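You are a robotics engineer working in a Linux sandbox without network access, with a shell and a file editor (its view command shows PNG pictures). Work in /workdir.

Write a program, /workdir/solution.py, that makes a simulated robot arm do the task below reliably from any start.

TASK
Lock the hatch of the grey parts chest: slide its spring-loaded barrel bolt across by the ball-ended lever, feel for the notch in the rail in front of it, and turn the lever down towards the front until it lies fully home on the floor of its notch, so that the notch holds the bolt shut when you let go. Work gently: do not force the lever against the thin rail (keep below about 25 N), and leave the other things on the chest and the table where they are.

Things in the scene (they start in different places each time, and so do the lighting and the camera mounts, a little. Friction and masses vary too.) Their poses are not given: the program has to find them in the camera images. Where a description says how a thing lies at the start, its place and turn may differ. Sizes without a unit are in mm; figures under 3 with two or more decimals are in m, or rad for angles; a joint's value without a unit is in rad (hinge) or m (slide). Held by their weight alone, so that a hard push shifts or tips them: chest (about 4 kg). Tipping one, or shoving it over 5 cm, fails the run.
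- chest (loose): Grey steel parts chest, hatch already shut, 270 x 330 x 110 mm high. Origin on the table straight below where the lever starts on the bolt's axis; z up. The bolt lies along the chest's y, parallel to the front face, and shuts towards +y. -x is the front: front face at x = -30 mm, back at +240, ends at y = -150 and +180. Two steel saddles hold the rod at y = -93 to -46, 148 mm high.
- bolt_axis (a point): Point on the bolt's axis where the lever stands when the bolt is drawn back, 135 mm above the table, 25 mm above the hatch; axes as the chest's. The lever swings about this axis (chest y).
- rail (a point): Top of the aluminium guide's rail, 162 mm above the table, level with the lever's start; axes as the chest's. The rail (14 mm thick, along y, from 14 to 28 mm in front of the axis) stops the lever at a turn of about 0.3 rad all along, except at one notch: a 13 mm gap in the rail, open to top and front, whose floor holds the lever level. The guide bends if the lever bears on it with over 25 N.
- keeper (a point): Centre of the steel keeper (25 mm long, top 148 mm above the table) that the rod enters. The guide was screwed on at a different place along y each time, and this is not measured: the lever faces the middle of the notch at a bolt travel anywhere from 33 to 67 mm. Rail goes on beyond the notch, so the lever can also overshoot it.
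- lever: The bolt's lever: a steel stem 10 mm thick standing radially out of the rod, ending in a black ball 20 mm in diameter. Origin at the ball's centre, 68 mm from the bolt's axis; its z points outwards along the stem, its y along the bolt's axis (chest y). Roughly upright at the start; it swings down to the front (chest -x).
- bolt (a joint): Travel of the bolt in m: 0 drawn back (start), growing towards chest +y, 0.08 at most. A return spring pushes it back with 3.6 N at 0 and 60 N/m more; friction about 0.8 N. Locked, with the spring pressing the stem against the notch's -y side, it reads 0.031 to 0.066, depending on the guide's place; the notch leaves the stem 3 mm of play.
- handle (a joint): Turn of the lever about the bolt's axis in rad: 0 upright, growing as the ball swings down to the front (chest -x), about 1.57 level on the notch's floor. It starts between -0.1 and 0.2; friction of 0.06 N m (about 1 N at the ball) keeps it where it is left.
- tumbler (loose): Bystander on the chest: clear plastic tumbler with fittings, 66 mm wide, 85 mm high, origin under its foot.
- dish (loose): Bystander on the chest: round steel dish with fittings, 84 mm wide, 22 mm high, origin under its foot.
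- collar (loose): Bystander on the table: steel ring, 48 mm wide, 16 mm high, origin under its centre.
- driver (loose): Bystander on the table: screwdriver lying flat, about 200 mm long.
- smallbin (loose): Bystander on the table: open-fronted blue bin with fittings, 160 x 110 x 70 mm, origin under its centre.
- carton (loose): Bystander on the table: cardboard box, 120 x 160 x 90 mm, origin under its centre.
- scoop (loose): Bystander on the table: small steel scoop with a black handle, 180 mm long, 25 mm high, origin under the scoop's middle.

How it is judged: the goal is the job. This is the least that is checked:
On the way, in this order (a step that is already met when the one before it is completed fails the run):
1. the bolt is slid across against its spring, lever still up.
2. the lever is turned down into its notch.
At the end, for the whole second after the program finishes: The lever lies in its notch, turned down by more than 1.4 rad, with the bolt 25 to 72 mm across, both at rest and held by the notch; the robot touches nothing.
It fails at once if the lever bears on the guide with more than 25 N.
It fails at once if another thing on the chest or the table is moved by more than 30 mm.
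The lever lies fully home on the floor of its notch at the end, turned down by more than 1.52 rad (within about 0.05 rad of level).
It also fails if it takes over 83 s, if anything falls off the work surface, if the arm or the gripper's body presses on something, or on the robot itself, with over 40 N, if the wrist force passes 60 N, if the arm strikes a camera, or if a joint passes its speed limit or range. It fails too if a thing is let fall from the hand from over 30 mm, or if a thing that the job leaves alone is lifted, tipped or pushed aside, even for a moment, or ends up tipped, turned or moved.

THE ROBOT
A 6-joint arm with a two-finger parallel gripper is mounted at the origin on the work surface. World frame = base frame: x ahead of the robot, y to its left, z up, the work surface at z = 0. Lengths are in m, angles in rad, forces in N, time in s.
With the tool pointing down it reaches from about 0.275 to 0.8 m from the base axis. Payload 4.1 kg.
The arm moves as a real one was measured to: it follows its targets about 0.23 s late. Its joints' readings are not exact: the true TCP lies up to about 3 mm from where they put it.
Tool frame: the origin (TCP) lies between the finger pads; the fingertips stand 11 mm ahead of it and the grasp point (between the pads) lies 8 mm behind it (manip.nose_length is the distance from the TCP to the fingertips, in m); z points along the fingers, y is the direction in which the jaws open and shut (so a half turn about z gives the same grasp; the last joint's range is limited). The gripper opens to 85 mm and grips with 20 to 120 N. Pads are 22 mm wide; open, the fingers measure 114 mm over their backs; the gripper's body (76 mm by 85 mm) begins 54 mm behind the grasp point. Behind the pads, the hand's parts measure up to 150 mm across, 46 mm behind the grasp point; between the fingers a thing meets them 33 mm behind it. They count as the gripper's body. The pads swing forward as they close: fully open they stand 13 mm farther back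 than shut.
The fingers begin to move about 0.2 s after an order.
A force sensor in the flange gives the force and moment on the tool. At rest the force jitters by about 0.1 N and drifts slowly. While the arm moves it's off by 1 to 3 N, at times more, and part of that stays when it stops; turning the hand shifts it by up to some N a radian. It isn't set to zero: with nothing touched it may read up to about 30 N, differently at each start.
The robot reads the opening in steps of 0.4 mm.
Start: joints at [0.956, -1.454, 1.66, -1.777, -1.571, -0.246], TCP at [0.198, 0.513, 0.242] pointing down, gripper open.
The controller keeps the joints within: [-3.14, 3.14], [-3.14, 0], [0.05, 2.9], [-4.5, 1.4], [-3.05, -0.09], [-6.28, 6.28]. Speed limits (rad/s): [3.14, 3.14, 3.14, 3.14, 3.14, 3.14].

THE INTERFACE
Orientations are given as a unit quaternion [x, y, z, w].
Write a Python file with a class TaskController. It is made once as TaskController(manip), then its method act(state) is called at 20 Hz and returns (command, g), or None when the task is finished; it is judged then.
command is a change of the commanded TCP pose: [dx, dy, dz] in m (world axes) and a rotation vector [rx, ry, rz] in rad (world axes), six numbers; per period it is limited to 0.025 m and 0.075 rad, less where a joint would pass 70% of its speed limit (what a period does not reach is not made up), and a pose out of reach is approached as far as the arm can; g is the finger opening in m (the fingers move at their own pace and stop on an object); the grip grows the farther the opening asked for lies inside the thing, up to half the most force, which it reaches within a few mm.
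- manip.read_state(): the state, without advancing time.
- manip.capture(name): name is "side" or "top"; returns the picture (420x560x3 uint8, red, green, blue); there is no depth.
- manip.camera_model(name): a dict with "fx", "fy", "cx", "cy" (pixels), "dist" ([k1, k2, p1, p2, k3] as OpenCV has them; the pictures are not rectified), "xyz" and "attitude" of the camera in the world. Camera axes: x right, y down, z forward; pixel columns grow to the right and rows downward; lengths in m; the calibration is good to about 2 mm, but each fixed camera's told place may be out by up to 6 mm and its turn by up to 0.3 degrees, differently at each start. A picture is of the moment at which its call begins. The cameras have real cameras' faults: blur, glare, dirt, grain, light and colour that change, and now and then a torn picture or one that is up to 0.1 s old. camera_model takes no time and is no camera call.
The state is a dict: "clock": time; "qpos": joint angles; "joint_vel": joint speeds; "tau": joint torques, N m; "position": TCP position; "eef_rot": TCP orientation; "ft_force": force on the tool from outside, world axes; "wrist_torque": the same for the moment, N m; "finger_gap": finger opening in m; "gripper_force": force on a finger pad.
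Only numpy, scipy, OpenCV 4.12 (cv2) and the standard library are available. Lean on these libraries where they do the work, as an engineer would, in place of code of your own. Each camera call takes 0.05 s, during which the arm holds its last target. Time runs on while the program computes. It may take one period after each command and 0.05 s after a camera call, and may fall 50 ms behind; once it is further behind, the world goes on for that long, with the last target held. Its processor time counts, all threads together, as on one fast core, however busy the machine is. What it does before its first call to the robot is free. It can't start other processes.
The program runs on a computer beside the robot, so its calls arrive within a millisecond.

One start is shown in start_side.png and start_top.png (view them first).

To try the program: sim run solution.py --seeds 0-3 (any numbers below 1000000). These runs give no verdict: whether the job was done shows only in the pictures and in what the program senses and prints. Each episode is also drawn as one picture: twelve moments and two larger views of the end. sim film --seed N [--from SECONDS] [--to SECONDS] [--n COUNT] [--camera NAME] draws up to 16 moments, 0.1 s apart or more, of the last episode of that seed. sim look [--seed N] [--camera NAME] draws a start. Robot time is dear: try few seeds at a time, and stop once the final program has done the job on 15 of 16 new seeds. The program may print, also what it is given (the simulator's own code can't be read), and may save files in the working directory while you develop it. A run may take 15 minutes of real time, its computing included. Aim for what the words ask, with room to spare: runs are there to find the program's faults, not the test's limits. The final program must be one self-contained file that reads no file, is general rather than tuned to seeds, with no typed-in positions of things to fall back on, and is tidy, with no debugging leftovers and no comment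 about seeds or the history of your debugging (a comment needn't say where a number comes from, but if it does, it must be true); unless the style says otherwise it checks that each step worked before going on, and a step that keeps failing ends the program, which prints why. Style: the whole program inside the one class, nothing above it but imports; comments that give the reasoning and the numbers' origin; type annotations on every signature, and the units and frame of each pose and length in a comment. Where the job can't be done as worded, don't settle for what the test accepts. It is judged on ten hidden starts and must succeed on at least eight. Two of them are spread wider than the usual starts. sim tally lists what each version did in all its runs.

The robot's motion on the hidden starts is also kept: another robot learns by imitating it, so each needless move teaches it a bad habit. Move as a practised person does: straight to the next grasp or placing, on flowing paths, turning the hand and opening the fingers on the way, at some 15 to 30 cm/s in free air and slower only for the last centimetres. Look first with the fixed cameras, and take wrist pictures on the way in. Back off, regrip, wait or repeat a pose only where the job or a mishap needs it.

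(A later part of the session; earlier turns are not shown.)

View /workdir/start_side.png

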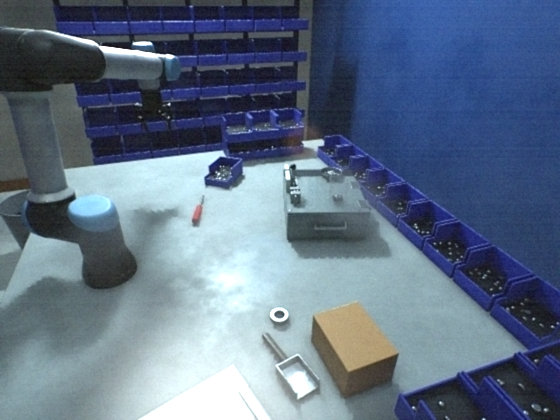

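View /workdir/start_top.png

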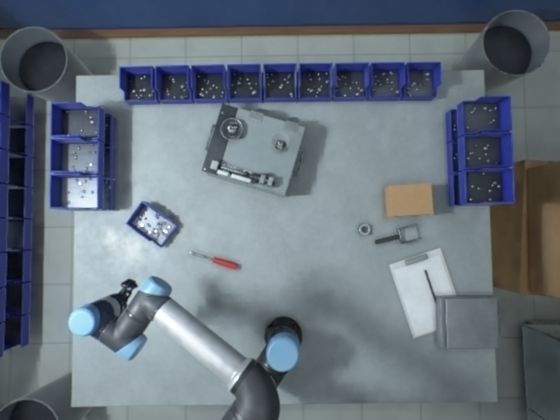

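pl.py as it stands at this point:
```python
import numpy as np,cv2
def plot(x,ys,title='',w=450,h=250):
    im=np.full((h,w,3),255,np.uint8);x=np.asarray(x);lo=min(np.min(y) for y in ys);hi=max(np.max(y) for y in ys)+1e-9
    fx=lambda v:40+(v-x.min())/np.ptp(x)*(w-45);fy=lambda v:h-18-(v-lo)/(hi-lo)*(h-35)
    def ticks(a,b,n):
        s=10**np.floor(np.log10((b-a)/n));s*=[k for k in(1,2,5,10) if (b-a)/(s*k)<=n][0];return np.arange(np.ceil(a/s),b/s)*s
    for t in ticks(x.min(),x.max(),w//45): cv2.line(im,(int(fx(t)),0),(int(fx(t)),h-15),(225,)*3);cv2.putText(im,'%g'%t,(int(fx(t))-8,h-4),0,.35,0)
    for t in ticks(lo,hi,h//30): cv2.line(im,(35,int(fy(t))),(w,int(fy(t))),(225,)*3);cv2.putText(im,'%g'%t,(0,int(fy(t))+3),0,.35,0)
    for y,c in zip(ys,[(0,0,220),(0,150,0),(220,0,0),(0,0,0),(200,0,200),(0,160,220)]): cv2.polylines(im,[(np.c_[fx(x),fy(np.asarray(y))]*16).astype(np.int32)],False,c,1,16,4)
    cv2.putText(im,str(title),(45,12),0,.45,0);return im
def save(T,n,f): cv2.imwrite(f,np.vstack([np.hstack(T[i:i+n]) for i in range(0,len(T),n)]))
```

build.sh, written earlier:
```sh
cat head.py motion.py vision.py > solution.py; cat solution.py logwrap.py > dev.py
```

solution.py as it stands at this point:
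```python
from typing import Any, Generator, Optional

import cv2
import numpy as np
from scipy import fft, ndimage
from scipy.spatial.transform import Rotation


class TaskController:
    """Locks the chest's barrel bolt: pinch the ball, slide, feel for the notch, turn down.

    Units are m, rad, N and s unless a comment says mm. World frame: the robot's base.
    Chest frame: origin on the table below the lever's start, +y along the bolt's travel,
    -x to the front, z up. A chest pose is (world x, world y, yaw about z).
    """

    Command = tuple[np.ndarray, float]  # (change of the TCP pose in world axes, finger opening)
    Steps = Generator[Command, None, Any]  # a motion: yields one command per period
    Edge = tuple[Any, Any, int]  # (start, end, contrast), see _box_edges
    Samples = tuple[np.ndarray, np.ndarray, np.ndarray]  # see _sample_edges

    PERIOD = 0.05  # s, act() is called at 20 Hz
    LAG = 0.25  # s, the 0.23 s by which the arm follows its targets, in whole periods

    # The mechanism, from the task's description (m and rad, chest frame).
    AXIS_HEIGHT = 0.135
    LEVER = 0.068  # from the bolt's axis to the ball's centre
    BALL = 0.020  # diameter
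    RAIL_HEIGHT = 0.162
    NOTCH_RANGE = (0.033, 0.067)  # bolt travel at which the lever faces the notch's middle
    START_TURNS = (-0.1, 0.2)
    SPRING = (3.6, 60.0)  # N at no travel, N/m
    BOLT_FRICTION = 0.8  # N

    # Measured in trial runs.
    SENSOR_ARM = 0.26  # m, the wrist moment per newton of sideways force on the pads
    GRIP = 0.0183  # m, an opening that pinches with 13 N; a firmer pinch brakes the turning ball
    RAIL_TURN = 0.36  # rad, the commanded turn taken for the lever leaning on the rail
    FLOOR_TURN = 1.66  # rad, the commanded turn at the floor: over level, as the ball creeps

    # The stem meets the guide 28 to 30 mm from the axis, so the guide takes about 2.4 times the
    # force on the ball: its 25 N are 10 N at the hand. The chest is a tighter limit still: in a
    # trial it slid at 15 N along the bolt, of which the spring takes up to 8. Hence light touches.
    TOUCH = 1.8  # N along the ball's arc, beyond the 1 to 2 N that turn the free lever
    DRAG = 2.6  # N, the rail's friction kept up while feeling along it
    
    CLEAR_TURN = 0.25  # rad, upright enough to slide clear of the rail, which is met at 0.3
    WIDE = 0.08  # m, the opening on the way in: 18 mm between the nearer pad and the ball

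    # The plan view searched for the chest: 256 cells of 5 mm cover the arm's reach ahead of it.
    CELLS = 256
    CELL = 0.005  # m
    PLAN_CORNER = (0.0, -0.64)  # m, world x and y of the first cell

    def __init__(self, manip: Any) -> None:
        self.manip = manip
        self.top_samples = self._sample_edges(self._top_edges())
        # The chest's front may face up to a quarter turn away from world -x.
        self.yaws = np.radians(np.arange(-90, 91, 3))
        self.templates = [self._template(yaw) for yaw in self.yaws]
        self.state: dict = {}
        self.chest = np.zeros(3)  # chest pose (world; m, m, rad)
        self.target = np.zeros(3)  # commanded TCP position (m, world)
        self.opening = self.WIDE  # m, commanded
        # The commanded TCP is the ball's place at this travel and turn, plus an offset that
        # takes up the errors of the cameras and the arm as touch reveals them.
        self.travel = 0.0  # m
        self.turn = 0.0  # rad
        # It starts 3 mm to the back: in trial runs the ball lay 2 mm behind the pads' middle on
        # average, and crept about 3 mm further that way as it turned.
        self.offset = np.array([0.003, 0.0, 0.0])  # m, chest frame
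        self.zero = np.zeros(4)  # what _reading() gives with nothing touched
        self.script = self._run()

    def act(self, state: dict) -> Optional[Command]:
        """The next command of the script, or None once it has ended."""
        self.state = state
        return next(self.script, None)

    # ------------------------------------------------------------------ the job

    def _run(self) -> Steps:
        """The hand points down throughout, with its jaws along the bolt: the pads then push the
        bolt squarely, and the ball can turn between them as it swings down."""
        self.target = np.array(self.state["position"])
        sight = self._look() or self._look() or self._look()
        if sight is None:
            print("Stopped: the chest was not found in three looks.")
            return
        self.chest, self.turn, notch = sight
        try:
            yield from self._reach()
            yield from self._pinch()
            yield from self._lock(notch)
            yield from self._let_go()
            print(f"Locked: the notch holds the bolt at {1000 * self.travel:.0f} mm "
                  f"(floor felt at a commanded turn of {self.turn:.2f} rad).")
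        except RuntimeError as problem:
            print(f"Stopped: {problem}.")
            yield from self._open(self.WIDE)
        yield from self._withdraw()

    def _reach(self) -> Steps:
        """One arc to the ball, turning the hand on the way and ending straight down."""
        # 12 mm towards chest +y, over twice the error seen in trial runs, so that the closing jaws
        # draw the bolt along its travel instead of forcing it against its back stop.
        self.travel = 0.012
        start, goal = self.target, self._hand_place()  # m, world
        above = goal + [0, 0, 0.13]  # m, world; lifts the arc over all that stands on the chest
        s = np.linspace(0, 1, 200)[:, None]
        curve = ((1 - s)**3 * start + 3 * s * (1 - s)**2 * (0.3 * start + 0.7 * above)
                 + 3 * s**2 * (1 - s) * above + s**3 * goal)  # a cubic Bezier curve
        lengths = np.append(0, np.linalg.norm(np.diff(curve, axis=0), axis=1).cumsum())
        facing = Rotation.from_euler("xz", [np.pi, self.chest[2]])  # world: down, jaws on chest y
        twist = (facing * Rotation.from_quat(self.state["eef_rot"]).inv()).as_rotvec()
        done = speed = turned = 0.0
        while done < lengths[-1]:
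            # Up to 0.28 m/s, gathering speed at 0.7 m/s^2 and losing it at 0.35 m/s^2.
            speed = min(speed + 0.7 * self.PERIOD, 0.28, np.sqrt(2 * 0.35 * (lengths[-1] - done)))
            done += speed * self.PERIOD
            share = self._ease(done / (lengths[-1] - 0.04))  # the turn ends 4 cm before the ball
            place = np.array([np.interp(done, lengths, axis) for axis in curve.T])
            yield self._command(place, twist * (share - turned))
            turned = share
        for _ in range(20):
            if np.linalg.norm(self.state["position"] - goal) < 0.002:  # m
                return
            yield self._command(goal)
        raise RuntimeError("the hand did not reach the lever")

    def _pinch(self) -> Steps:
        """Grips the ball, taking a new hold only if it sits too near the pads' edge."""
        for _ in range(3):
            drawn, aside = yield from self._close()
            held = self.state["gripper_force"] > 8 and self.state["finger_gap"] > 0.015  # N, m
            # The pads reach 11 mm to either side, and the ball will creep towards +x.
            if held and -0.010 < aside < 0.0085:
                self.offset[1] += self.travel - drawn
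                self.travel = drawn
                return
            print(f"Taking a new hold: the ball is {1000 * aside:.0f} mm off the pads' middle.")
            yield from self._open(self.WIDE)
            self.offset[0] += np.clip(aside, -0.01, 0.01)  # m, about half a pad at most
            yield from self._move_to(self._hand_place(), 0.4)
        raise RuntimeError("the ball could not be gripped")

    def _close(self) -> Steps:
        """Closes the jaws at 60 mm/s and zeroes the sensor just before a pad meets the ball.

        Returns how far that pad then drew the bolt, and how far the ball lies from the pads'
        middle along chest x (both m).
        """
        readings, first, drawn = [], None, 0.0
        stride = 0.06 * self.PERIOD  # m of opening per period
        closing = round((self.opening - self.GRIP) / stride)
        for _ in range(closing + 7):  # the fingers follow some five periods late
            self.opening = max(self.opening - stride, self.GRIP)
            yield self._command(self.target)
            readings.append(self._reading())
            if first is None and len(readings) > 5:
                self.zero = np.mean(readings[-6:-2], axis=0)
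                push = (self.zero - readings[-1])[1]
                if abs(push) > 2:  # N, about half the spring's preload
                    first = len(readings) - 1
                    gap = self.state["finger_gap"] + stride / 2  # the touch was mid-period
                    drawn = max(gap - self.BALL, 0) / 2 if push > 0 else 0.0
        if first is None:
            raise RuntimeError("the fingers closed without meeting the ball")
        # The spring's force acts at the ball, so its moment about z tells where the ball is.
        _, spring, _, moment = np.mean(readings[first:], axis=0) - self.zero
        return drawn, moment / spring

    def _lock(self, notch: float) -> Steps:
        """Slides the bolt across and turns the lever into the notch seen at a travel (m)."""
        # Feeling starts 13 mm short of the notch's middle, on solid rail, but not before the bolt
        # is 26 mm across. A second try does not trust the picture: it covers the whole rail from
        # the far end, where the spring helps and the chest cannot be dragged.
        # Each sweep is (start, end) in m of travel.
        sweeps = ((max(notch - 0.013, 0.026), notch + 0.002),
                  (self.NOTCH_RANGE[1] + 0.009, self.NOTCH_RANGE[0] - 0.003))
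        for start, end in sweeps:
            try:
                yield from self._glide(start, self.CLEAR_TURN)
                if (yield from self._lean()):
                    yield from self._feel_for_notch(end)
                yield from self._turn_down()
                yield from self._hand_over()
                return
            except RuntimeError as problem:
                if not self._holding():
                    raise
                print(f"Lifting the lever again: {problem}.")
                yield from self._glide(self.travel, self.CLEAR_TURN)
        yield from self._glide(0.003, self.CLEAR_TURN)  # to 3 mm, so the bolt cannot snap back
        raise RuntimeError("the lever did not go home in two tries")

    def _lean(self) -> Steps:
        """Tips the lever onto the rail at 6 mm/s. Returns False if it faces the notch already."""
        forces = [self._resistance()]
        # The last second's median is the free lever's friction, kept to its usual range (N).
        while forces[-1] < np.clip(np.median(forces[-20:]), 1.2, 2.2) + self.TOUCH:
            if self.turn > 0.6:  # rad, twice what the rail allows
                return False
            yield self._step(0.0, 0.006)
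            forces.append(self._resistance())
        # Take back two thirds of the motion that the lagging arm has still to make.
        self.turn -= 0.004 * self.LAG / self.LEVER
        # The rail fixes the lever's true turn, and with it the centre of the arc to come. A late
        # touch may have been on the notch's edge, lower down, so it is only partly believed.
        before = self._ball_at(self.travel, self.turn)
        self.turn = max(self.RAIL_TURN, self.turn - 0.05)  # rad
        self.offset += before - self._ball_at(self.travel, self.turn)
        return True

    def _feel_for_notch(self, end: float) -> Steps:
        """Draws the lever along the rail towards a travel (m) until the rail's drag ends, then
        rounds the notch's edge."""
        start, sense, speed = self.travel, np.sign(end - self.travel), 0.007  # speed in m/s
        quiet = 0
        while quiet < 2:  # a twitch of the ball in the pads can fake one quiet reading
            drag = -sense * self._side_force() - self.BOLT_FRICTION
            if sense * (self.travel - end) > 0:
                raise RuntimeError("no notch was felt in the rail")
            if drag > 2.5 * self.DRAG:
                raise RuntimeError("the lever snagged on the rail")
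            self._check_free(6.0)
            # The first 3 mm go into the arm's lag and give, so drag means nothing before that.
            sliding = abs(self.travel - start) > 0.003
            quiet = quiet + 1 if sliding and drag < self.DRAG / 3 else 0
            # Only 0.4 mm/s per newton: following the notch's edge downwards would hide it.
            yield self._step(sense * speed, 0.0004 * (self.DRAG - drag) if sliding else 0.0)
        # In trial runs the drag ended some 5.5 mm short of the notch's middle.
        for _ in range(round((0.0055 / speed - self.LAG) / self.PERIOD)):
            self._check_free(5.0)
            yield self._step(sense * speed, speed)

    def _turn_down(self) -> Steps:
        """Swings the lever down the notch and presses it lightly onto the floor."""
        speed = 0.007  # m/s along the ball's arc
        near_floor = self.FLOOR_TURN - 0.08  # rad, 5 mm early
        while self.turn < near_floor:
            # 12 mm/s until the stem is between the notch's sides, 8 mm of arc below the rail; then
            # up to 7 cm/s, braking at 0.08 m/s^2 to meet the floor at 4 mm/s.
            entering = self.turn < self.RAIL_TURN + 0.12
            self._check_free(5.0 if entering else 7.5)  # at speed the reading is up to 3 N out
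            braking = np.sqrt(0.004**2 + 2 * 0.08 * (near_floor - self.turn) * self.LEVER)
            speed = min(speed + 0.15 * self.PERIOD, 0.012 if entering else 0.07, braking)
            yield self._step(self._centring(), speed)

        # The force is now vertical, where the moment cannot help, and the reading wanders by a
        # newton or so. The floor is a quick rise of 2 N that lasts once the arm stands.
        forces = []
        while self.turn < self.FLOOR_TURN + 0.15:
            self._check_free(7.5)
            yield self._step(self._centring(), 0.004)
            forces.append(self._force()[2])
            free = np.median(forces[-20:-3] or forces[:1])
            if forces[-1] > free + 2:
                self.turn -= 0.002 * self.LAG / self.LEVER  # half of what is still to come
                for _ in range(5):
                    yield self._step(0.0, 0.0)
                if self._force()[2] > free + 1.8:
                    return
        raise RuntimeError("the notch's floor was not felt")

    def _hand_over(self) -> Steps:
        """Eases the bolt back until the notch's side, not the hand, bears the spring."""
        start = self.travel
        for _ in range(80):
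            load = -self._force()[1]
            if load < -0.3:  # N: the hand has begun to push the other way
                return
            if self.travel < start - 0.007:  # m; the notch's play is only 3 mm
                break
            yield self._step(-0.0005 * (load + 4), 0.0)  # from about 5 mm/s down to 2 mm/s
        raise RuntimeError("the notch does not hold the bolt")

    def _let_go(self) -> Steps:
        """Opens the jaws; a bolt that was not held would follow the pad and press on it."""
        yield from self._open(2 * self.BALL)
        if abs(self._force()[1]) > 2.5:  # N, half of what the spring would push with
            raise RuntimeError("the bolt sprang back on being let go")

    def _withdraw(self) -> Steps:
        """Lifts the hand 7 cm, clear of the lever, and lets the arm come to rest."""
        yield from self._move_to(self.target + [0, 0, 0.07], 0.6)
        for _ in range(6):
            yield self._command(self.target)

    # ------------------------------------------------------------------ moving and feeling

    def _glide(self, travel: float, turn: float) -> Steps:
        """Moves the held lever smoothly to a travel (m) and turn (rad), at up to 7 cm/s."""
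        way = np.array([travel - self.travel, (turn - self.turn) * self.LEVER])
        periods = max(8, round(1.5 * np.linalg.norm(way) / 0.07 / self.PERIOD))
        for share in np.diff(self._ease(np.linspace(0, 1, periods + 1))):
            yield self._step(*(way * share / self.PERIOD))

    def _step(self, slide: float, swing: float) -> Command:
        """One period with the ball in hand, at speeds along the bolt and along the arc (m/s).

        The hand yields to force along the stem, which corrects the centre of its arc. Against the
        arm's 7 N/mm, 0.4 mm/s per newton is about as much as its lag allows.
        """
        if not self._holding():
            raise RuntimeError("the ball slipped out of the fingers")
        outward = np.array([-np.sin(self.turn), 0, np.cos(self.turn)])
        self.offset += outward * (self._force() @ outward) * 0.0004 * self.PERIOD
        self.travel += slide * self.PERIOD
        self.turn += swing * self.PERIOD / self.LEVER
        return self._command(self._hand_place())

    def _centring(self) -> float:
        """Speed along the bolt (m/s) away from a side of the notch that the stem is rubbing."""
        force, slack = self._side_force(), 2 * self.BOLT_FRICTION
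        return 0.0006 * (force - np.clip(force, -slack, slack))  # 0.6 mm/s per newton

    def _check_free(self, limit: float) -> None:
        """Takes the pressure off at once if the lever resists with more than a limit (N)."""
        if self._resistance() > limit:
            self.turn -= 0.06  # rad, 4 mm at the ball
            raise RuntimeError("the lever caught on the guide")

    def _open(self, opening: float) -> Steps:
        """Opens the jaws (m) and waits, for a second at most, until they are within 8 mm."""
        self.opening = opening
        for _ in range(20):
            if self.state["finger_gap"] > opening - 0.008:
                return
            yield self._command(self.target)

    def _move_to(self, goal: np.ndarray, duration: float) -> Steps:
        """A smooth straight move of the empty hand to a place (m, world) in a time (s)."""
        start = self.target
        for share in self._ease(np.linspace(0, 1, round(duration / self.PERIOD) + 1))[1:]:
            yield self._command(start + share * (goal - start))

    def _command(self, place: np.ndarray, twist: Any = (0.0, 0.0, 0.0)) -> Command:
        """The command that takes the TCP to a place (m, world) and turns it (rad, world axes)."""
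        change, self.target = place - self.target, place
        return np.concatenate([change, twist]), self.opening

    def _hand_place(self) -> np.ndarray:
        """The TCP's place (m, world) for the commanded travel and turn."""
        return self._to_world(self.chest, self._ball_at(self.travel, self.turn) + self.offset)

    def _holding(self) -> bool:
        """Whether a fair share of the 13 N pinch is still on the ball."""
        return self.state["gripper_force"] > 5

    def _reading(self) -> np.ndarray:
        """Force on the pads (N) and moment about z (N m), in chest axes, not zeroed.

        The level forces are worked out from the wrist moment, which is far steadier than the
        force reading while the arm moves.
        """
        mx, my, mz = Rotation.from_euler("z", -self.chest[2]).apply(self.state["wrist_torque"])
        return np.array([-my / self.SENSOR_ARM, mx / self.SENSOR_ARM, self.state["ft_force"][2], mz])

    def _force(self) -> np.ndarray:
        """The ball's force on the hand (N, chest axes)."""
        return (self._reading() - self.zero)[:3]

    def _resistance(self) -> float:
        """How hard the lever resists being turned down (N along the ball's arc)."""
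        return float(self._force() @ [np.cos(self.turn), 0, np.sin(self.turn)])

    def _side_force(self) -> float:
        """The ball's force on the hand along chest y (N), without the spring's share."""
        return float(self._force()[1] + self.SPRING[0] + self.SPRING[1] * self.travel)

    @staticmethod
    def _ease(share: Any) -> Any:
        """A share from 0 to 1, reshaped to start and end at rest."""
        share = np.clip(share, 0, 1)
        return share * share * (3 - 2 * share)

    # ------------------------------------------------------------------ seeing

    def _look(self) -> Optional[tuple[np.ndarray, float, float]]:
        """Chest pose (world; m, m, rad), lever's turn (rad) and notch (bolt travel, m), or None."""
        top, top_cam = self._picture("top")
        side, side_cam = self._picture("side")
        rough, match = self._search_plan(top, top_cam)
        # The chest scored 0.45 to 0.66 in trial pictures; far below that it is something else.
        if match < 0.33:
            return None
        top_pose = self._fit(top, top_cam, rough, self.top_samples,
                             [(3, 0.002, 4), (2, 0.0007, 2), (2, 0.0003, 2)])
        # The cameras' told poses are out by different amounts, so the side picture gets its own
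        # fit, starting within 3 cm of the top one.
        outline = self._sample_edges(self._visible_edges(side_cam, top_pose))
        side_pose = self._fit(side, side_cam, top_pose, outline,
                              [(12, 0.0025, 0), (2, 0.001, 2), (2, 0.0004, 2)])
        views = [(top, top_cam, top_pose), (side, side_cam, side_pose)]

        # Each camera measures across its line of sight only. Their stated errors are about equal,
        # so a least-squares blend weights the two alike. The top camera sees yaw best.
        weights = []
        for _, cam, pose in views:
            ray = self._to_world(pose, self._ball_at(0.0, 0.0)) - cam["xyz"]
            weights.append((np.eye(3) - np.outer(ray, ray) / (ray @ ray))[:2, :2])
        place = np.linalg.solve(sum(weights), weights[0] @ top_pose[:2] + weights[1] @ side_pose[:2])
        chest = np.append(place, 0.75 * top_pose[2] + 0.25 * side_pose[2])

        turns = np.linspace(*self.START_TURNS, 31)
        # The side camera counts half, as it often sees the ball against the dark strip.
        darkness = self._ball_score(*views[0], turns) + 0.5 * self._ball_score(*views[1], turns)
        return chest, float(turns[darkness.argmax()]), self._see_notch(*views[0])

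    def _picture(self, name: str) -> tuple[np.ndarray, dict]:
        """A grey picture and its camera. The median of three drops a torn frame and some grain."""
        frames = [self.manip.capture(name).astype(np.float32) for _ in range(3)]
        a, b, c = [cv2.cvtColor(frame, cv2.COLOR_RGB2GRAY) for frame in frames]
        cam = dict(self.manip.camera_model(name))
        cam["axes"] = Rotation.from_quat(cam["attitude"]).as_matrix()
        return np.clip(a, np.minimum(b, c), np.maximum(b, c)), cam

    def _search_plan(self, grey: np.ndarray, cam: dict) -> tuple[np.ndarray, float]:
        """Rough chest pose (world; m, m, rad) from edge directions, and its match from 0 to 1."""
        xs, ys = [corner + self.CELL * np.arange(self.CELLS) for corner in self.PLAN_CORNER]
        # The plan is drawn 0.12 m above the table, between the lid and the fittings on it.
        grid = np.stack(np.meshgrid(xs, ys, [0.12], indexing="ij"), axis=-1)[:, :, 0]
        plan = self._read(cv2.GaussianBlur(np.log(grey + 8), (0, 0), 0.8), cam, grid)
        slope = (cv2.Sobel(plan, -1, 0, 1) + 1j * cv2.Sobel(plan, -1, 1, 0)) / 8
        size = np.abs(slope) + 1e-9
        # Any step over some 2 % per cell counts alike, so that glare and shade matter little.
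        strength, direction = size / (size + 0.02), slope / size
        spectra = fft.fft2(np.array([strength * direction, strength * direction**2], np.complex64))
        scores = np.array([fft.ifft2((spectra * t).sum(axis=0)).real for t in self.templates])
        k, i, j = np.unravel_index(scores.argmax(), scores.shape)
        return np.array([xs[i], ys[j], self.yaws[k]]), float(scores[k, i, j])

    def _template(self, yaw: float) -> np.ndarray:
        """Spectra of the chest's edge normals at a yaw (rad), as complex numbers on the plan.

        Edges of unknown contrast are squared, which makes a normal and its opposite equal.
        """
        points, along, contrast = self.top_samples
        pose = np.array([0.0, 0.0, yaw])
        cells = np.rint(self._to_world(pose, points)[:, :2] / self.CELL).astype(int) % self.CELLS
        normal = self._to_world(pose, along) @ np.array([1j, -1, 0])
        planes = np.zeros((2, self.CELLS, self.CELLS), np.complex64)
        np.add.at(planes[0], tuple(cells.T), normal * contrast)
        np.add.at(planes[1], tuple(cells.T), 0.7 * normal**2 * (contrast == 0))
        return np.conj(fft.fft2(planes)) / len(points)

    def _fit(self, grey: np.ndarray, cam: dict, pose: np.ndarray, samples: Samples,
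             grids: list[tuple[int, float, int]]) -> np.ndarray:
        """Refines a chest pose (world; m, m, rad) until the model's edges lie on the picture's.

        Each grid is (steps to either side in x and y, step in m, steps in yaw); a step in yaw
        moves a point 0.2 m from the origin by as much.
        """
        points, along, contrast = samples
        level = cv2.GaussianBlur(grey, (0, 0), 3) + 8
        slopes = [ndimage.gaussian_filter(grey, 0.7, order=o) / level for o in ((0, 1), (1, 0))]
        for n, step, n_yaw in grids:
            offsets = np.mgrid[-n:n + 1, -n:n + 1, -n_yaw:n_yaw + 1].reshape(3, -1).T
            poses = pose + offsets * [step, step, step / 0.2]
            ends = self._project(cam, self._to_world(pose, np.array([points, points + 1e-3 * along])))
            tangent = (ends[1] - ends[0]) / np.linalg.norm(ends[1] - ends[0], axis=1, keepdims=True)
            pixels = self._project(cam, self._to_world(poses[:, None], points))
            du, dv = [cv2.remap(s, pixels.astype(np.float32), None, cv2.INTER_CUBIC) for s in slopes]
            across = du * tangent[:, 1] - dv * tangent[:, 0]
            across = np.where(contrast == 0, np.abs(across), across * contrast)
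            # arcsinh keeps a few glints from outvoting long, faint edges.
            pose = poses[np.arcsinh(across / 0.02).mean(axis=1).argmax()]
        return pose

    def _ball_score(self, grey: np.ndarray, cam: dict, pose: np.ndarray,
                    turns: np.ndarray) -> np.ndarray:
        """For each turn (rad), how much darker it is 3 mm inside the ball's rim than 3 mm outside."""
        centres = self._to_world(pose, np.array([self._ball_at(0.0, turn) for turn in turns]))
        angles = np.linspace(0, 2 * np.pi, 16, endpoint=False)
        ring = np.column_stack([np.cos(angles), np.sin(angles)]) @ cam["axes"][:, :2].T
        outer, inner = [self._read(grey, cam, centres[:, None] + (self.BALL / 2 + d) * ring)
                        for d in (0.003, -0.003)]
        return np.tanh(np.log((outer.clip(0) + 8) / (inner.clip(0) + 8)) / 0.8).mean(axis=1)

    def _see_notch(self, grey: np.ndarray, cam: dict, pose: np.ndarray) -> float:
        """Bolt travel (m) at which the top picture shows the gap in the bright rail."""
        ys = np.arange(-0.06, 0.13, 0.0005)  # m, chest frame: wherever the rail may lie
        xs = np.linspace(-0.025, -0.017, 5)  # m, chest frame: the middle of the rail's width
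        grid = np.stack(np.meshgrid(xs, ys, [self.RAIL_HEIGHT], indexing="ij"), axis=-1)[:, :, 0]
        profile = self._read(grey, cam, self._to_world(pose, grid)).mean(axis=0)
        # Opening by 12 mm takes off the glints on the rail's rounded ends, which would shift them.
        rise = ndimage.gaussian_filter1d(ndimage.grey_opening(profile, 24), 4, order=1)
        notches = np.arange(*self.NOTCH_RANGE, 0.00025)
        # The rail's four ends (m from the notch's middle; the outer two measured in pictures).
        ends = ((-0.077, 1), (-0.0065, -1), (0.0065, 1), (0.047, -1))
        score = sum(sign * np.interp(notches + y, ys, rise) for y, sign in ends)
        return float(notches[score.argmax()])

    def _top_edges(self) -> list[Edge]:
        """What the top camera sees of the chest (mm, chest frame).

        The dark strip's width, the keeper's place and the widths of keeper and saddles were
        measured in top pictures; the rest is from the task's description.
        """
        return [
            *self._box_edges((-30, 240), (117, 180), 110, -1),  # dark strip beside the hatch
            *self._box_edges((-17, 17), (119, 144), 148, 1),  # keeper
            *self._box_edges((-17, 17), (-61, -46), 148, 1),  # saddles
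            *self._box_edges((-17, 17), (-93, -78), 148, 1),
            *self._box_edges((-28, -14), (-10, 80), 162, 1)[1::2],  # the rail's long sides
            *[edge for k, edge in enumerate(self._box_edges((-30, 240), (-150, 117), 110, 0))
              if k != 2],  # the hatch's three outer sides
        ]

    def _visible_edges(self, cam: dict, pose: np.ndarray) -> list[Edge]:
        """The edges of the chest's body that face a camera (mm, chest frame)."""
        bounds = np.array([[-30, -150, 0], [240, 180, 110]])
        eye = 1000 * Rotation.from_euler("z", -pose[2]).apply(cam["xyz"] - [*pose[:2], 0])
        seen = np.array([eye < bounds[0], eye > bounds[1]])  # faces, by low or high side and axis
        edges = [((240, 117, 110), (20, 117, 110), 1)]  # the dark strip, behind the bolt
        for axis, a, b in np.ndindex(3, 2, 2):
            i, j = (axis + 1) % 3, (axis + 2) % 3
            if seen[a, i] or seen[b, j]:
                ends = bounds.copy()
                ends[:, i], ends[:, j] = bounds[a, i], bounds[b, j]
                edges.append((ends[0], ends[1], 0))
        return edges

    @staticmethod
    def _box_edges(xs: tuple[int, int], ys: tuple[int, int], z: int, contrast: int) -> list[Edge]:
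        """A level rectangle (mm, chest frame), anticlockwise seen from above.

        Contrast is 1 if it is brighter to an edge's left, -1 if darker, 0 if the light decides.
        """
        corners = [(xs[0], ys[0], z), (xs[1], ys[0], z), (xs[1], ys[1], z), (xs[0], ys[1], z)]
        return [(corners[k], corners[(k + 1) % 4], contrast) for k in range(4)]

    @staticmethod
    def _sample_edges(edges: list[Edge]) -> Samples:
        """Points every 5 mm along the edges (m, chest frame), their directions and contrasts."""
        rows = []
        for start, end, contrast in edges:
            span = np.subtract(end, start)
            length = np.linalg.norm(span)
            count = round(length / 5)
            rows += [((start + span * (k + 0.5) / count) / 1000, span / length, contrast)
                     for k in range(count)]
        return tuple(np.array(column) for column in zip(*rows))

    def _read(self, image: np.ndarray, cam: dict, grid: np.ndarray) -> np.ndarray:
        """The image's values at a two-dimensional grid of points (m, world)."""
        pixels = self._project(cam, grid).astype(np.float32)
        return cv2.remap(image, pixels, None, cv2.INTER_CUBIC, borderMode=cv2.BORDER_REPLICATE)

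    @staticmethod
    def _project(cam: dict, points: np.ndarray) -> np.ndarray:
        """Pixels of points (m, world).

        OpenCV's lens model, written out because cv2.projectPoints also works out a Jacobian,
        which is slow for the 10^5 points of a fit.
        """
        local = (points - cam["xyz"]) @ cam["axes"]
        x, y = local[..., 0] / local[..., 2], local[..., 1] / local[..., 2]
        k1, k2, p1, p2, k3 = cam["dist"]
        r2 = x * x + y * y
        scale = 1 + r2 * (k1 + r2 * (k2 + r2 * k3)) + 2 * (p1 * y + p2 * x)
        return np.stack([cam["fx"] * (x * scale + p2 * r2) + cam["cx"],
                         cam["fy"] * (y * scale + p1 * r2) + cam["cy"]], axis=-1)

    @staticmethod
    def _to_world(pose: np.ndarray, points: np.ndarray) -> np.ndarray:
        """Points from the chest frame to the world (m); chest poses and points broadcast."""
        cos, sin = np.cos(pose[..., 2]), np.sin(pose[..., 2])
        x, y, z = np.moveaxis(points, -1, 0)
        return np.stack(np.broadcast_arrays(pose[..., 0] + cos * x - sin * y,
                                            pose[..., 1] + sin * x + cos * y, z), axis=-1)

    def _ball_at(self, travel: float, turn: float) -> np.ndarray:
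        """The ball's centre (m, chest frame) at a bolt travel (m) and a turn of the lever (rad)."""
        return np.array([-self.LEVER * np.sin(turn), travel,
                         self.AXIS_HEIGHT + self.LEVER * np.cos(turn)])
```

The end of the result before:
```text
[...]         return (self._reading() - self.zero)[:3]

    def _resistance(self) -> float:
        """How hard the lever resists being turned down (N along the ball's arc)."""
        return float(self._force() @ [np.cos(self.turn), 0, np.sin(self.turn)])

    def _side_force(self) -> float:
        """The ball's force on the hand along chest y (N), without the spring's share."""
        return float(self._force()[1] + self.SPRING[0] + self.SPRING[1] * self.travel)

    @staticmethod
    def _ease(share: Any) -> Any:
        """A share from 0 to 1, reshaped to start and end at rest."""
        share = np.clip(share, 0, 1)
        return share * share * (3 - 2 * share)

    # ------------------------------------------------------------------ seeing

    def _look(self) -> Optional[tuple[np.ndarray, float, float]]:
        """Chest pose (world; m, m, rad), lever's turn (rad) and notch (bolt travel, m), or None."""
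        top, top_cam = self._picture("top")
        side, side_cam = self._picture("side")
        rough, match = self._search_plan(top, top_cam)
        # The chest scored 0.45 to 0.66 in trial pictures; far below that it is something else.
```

```bash
cd /workdir; python3 - <<'E'
import re
def rep(t,a,b):
    assert t.count(a)==1,a
    return t.replace(a,b)
t=open('head.py').read()
t=rep(t,"# It starts 3 mm to the back: in trial runs the ball lay 2 mm behind the pads' middle on\n        # average, and","# The offset starts 3 mm to the back: in trial runs the ball lay 2 mm behind the pads'\n        # middle on average, and")
open('head.py','w').write(re.sub(r' +\n','\n',t))
t=open('motion.py').read()
t=rep(t,"""        done = speed = turned = 0.0
""","""        turning_way = lengths[-1] - 0.04  # m; the turn ends 4 cm before the ball
        # 0.28 m/s, or less if the turn, which peaks at 1.5 times its mean rate, would pass
        # 1.4 rad/s: the robot drops whatever exceeds 0.075 rad in a period.
        cruise = 1 / max(1 / 0.28, 1.5 * np.linalg.norm(twist) / turning_way / 1.4)
        done = speed = turned = 0.0
""")
t=rep(t,"# Up to 0.28 m/s, gathering speed at 0.7 m/s^2 and losing it at 0.35 m/s^2.","# Speed is gathered at 0.7 m/s^2 and lost at 0.35 m/s^2.")
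t=rep(t,"            speed = min(speed + 0.7 * self.PERIOD, 0.28, np.sqrt(2 * 0.35 * (lengths[-1] - done)))\n","            braking = np.sqrt(2 * 0.35 * (lengths[-1] - done))\n            speed = min(speed + 0.7 * self.PERIOD, cruise, braking)\n")
t=rep(t,"(done / (lengths[-1] - 0.04))  # the turn ends 4 cm before the ball","(done / turning_way)")
t=rep(t,"""            if np.linalg.norm(self.state["position"] - goal) < 0.002:  # m
""","""            askew = (facing * Rotation.from_quat(self.state["eef_rot"]).inv()).magnitude()
            if np.linalg.norm(self.state["position"] - goal) < 0.002 and askew < 0.03:  # m, rad
""")
t=rep(t,"""        return np.array([-my / self.SENSOR_ARM, mx / self.SENSOR_ARM, self.state["ft_force"][2], mz])""","""        fz = self.state["ft_force"][2]
        return np.array([-my / self.SENSOR_ARM, mx / self.SENSOR_ARM, fz, mz])""")
t=rep(t,"is about as much as its lag allows","is slow enough to stay stable with its lag")
t=rep(t,"self._check_free(6.0)\n","self._check_free(6.0)  # N\n");t=rep(t,"self._check_free(5.0)\n","self._check_free(5.0)  # N\n");t=rep(t,"self._check_free(7.5)\n","self._check_free(7.5)  # N\n")
t=rep(t,"self.FLOOR_TURN + 0.15:\n","self.FLOOR_TURN + 0.15:  # rad, 10 mm late\n")
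t=rep(t,"and the chest cannot be dragged","and the chest is hardly pushed")
open('motion.py','w').write(t)
t=open('vision.py').read()
t=rep(t,"        place = np.linalg.solve(sum(weights), weights[0] @ top_pose[:2] + weights[1] @ side_pose[:2])\n","        weighted = weights[0] @ top_pose[:2] + weights[1] @ side_pose[:2]\n        place = np.linalg.solve(sum(weights), weighted)\n")
t=rep(t,"            ends = self._project(cam, self._to_world(pose, np.array([points, points + 1e-3 * along])))\n","            ends = self._project(cam, self._to_world(pose, stubs))\n")
t=rep(t,"        level = cv2.Gauss","        stubs = np.array([points, points + 0.001 * along])  # m, chest frame: 1 mm of each edge\n        level = cv2.Gauss")
t=rep(t,"poses[:, None], points))\n","poses[:, None], points)).astype(np.float32)\n");t=rep(t,"cv2.remap(s, pixels.astype(np.float32), None","cv2.remap(s, pixels, None")
t=rep(t,"how much darker it is 3 mm inside the ball's rim than 3 mm outside.","how much darker it is 3 mm inside the ball's rim than outside.")
open('vision.py','w').write(t)
E
bash build.sh; awk 'length>100{print FILENAME": "FNR": "length}' solution.py; sim run solution.py --seeds 200-207 | tee f1.log | grep -v -e printed -e drawn
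```

```text
seed 200: ran (15.85 s, 0.2 s of it while the program computed)
  peaks (forces smoothed over 0.04 s; joint_speed as a share of its limit): {'wrist_N': 9.71, 'joint_speed': 0.2}
    Locked: the notch holds the bolt at 33 mm (floor felt at a commanded turn of 1.67 rad).
seed 201: ran (15.87 s, 0.23 s of it while the program computed)
  peaks (forces smoothed over 0.04 s; joint_speed as a share of its limit): {'wrist_N': 11.72, 'joint_speed': 0.18}
    Locked: the notch holds the bolt at 37 mm (floor felt at a commanded turn of 1.66 rad).
seed 202: ran (16.18 s, 0.18 s of it while the program computed)
  peaks (forces smoothed over 0.04 s; joint_speed as a share of its limit): {'wrist_N': 12.12, 'joint_speed': 0.2}
    Locked: the notch holds the bolt at 50 mm (floor felt at a commanded turn of 1.66 rad).
seed 203: ran (15.74 s, 0.19 s of it while the program computed)
  peaks (forces smoothed over 0.04 s; joint_speed as a share of its limit): {'wrist_N': 11.35, 'joint_speed': 0.19}
    Locked: the notch holds the bolt at 57 mm (floor felt at a commanded turn of 1.67 rad).
seed 204: ran (16.08 s, 0.18 s of it while the program computed)
  peaks (forces smoothed over 0.04 s; joint_speed as a share of its limit): {'wrist_N': 10.51, 'joint_speed': 0.18}
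    Locked: the notch holds the bolt at 34 mm (floor felt at a commanded turn of 1.66 rad).
seed 205: ran (16.23 s, 0.33 s of it while the program computed)
  peaks (forces smoothed over 0.04 s; joint_speed as a share of its limit): {'wrist_N': 10.81, 'joint_speed': 0.18}
    Locked: the notch holds the bolt at 46 mm (floor felt at a commanded turn of 1.66 rad).
seed 206: ran (16.92 s, 0.17 s of it while the program computed)
  peaks (forces smoothed over 0.04 s; joint_speed as a share of its limit): {'wrist_N': 11.23, 'joint_speed': 0.19}
    Locked: the notch holds the bolt at 61 mm (floor felt at a commanded turn of 1.67 rad).
seed 207: ran (16.25 s, 0.15 s of it while the program computed)
  peaks (forces smoothed over 0.04 s; joint_speed as a share of its limit): {'wrist_N': 10.91, 'joint_speed': 0.24}
    Locked: the notch holds the bolt at 52 mm (floor felt at a commanded turn of 1.67 rad).
8 run
```

```bash
cd /workdir; sim run solution.py --seeds 208-215 | tee f2.log | grep -v -e printed -e drawn; python3 - <<'E'
import re,cv2,numpy as np
from pl import save
T=[]
for s,f in re.findall(r'seed (\d+) drawn, picture: (\S+)',open('f1.log').read()+open('f2.log').read()):
    im=cv2.imread(f)[675:,600:][120:290,240:470];im=cv2.resize(im,None,fx=2,fy=2,interpolation=cv2.INTER_CUBIC);cv2.putText(im,s,(5,20),0,.7,(0,255,0),2);T.append(im);last=f
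print(len(T),last)
while len(T)%4:T.append(T[0]*0)
save(T,4,'pics/ends.png');cv2.imwrite('pics/last.png',cv2.imread(last))
E
sim tally
```

View /workdir/pics/ends.png

View /workdir/pics/last.png

```text
seed 208: ran (15.27 s, 0.37 s of it while the program computed)
  peaks (forces smoothed over 0.04 s; joint_speed as a share of its limit): {'wrist_N': 9.59, 'joint_speed': 0.19}
    Locked: the notch holds the bolt at 33 mm (floor felt at a commanded turn of 1.66 rad).
seed 209: ran (16.21 s, 0.16 s of it while the program computed)
  peaks (forces smoothed over 0.04 s; joint_speed as a share of its limit): {'wrist_N': 11.01, 'joint_speed': 0.18}
    Locked: the notch holds the bolt at 33 mm (floor felt at a commanded turn of 1.65 rad).
seed 210: ran (16.6 s, 0.25 s of it while the program computed)
  peaks (forces smoothed over 0.04 s; joint_speed as a share of its limit): {'wrist_N': 10.36, 'joint_speed': 0.23}
    Locked: the notch holds the bolt at 45 mm (floor felt at a commanded turn of 1.67 rad).
seed 211: ran (15.72 s, 0.07 s of it while the program computed)
  peaks (forces smoothed over 0.04 s; joint_speed as a share of its limit): {'wrist_N': 11.36, 'joint_speed': 0.22}
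    Locked: the notch holds the bolt at 50 mm (floor felt at a commanded turn of 1.67 rad).
seed 212: ran (16.61 s, 0.11 s of it while the program computed)
  peaks (forces smoothed over 0.04 s; joint_speed as a share of its limit): {'wrist_N': 11.11, 'joint_speed': 0.22}
    Locked: the notch holds the bolt at 51 mm (floor felt at a commanded turn of 1.67 rad).
seed 213: ran (16.29 s, 0.09 s of it while the program computed)
  peaks (forces smoothed over 0.04 s; joint_speed as a share of its limit): {'wrist_N': 10.38, 'joint_speed': 0.22}
    Locked: the notch holds the bolt at 41 mm (floor felt at a commanded turn of 1.67 rad).
seed 214: ran (16.74 s, 0.14 s of it while the program computed)
  peaks (forces smoothed over 0.04 s; joint_speed as a share of its limit): {'wrist_N': 12.27, 'joint_speed': 0.22}
    Locked: the notch holds the bolt at 62 mm (floor felt at a commanded turn of 1.68 rad).
seed 215: ran (16.49 s, 0.24 s of it while the program computed)
  peaks (forces smoothed over 0.04 s; joint_speed as a share of its limit): {'wrist_N': 10.11, 'joint_speed': 0.21}
    Locked: the notch holds the bolt at 38 mm (floor felt at a commanded turn of 1.66 rad).
8 run
16 /workdir/pics/film_100_215.png
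versions 1-4: 54 runs
version 5, dev.py: 4 runs, on seeds 0-3; peak wrist force 18 N, highest fall 0 mm, largest shift of a thing to be left alone 0 mm
version 6, dev.py: 6 runs, on seeds 0-5; peak wrist force 13 N, highest fall 0 mm, largest shift of a thing to be left alone 0 mm
version 7, dev.py: 8 runs, on seeds 6-13; peak wrist force 14 N, highest fall 0 mm, largest shift of a thing to be left alone 0 mm
version 8, inj.py: 1 runs, on seeds 8; peak wrist force 12 N, highest fall 0 mm, largest shift of a thing to be left alone 0 mm
version 9, inj.py: 1 runs, on seeds 8; peak wrist force 12 N, highest fall 0 mm, largest shift of a thing to be left alone 0 mm
version 10, inj.py: 1 runs, on seeds 8; peak wrist force 9 N, highest fall 0 mm, largest shift of a thing to be left alone 0 mm
version 11, inj.py: 1 runs, on seeds 8; peak wrist force 12 N, highest fall 0 mm, largest shift of a thing to be left alone 0 mm
version 12, inj.py: 1 runs, on seeds 8; peak wrist force 18 N, highest fall 0 mm, largest shift of a thing to be left alone 17 mm
version 13, inj.py: 1 runs, on seeds 8; peak wrist force 12 N, highest fall 0 mm, largest shift of a thing to be left alone 0 mm
version 14, dev.py: 5 runs, on seeds 4,6,11,121-122; peak wrist force 12 N, highest fall 0 mm, largest shift of a thing to be left alone 0 mm
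version 15, inj.py: 1 runs, on seeds 8; peak wrist force 17 N, highest fall 0 mm, largest shift of a thing to be left alone 0 mm
version 16, solution.py as it stands: 16 runs, on seeds 200-215; peak wrist force 12 N, highest fall 0 mm, largest shift of a thing to be left alone 0 mm
```

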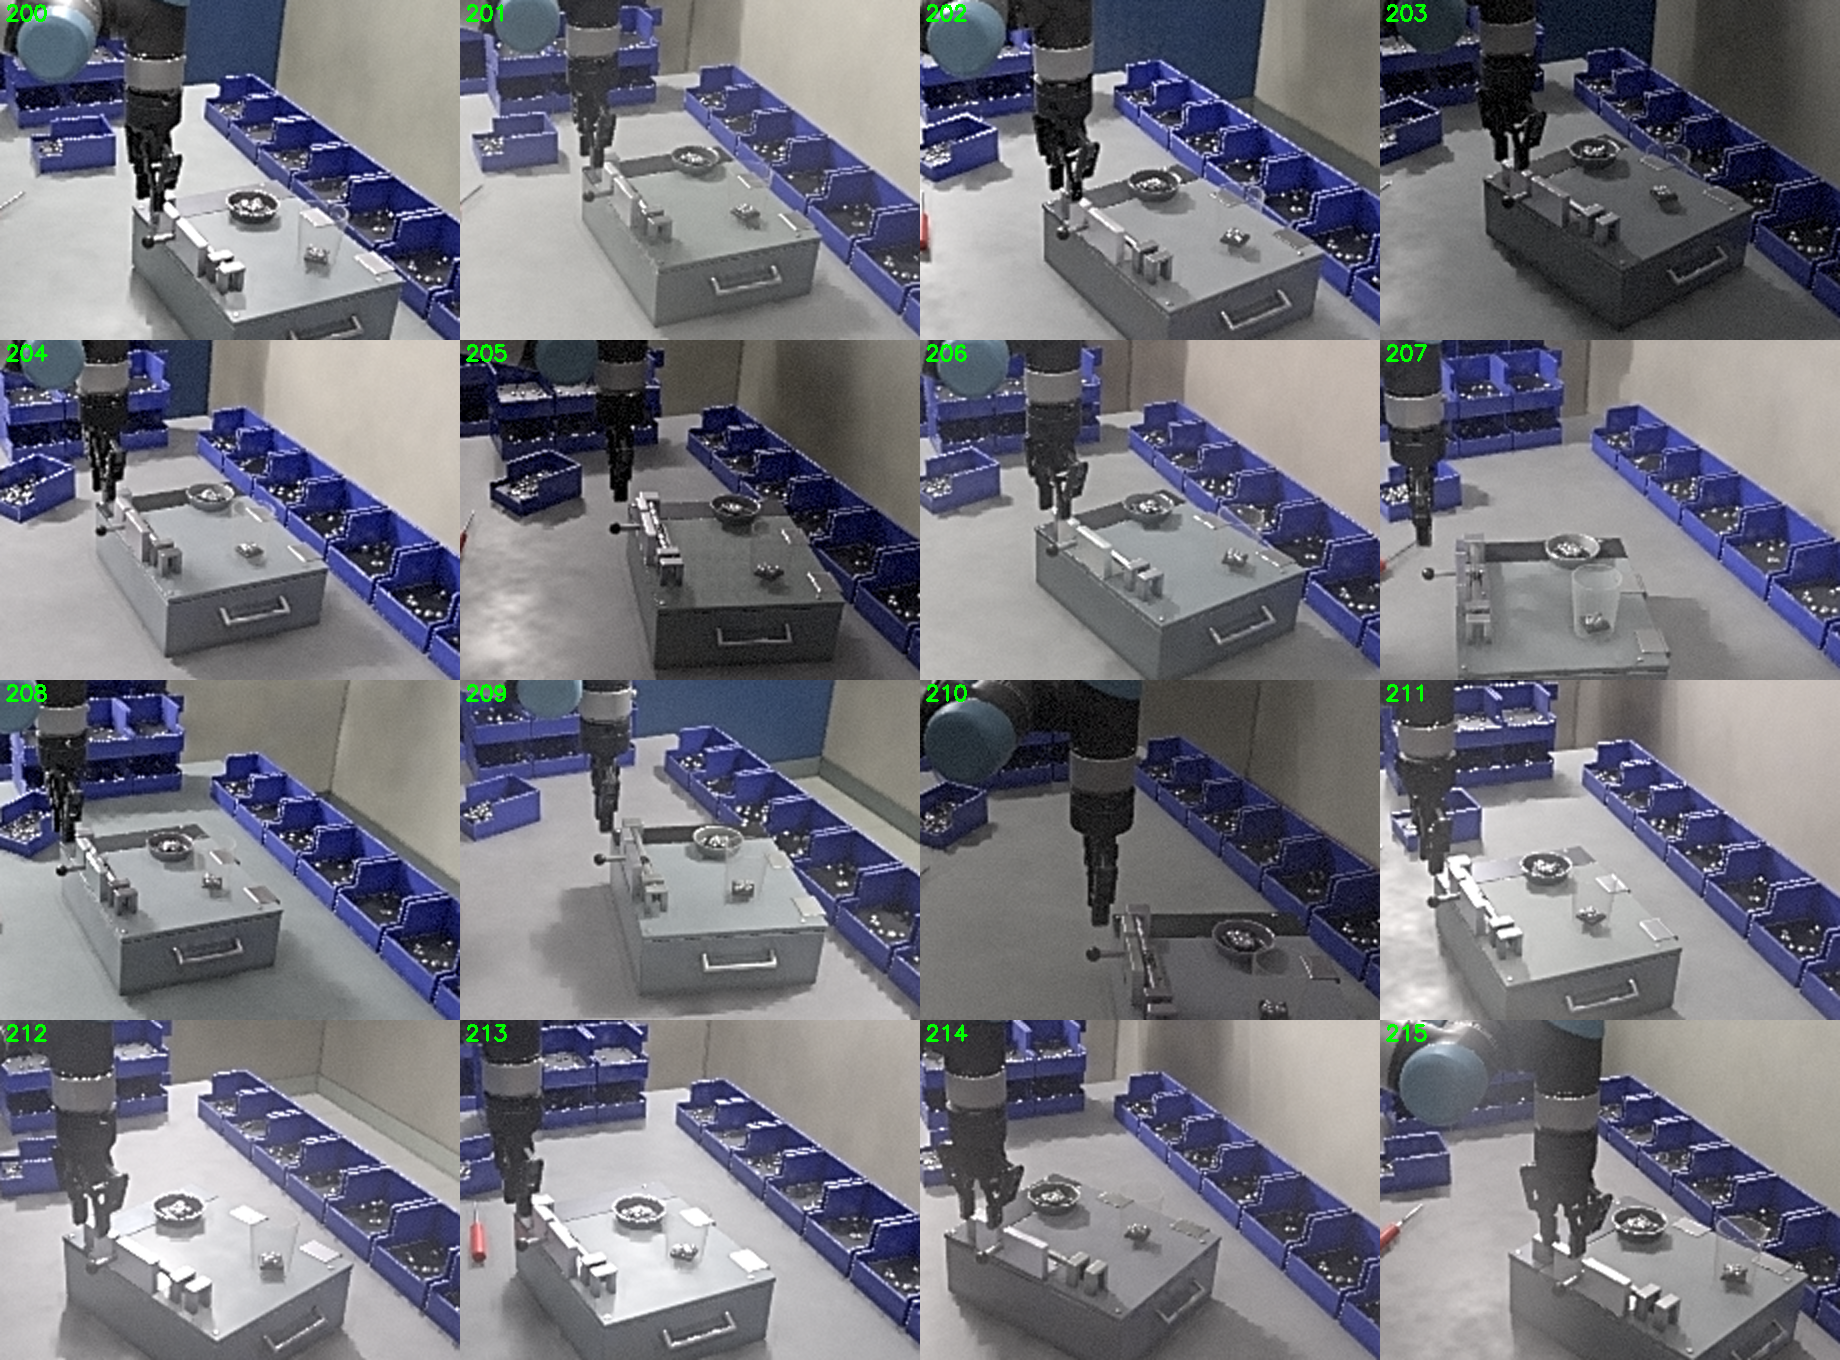

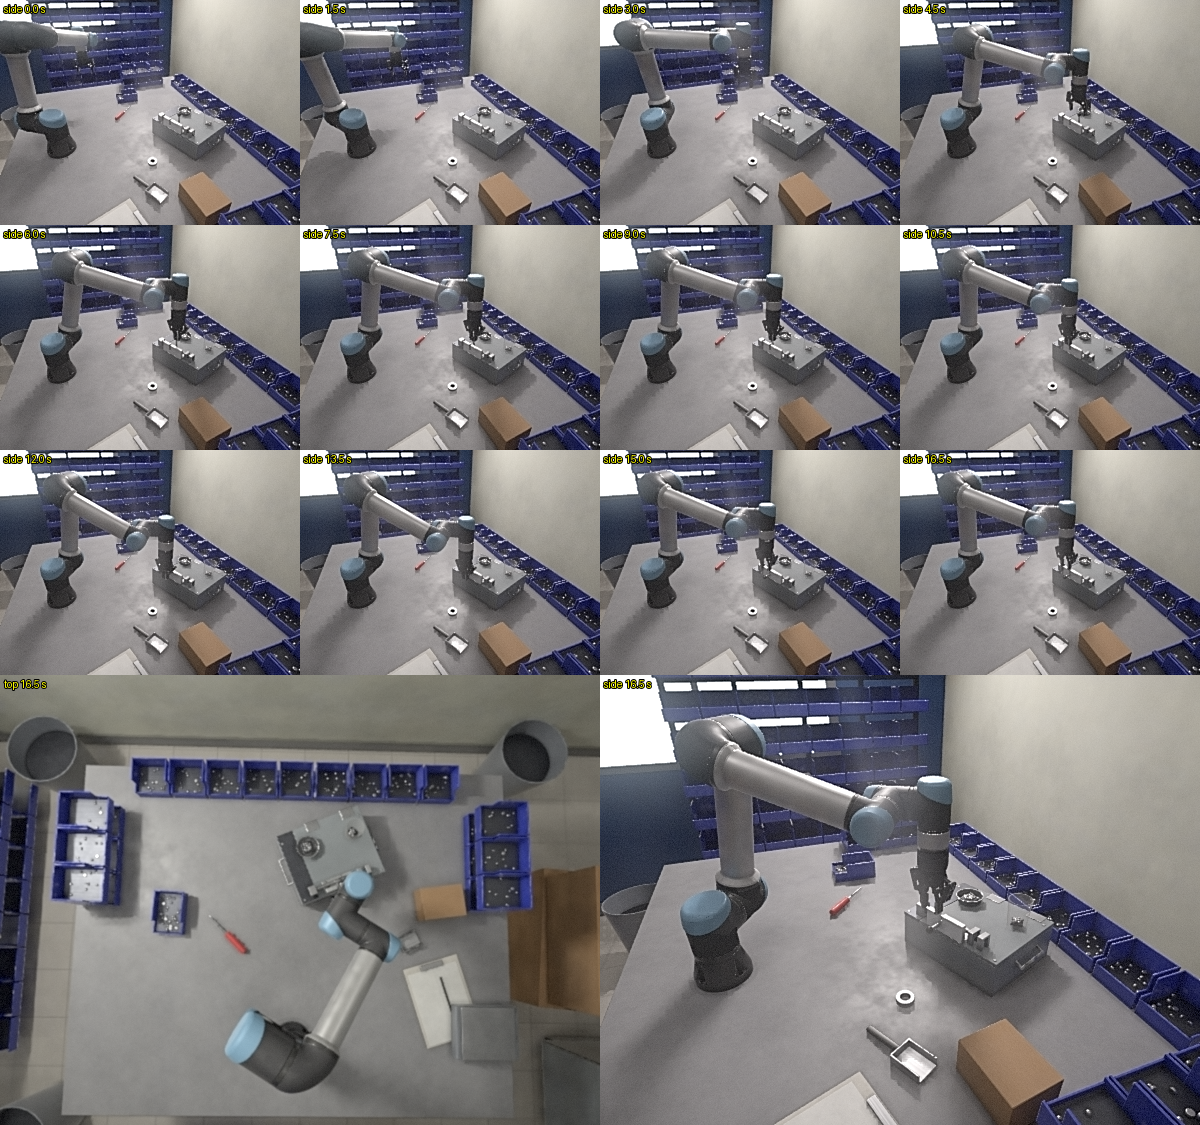

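```bash
cd /workdir; mkdir -p scratch; for f in *; do case $f in solution.py|start_*.png|pics|scratch) ;; *) mv $f scratch/;; esac; done; ls; grep -n -i -E "seed|pickle|open\(" solution.py | grep -v "_open("; sim tally | tail -1
```

```text
pics
scratch
solution.py
start_side.png
start_top.png
version 16, solution.py as it stands: 16 runs, on seeds 200-215; peak wrist force 12 N, highest fall 0 mm, largest shift of a thing to be left alone 0 mm
```

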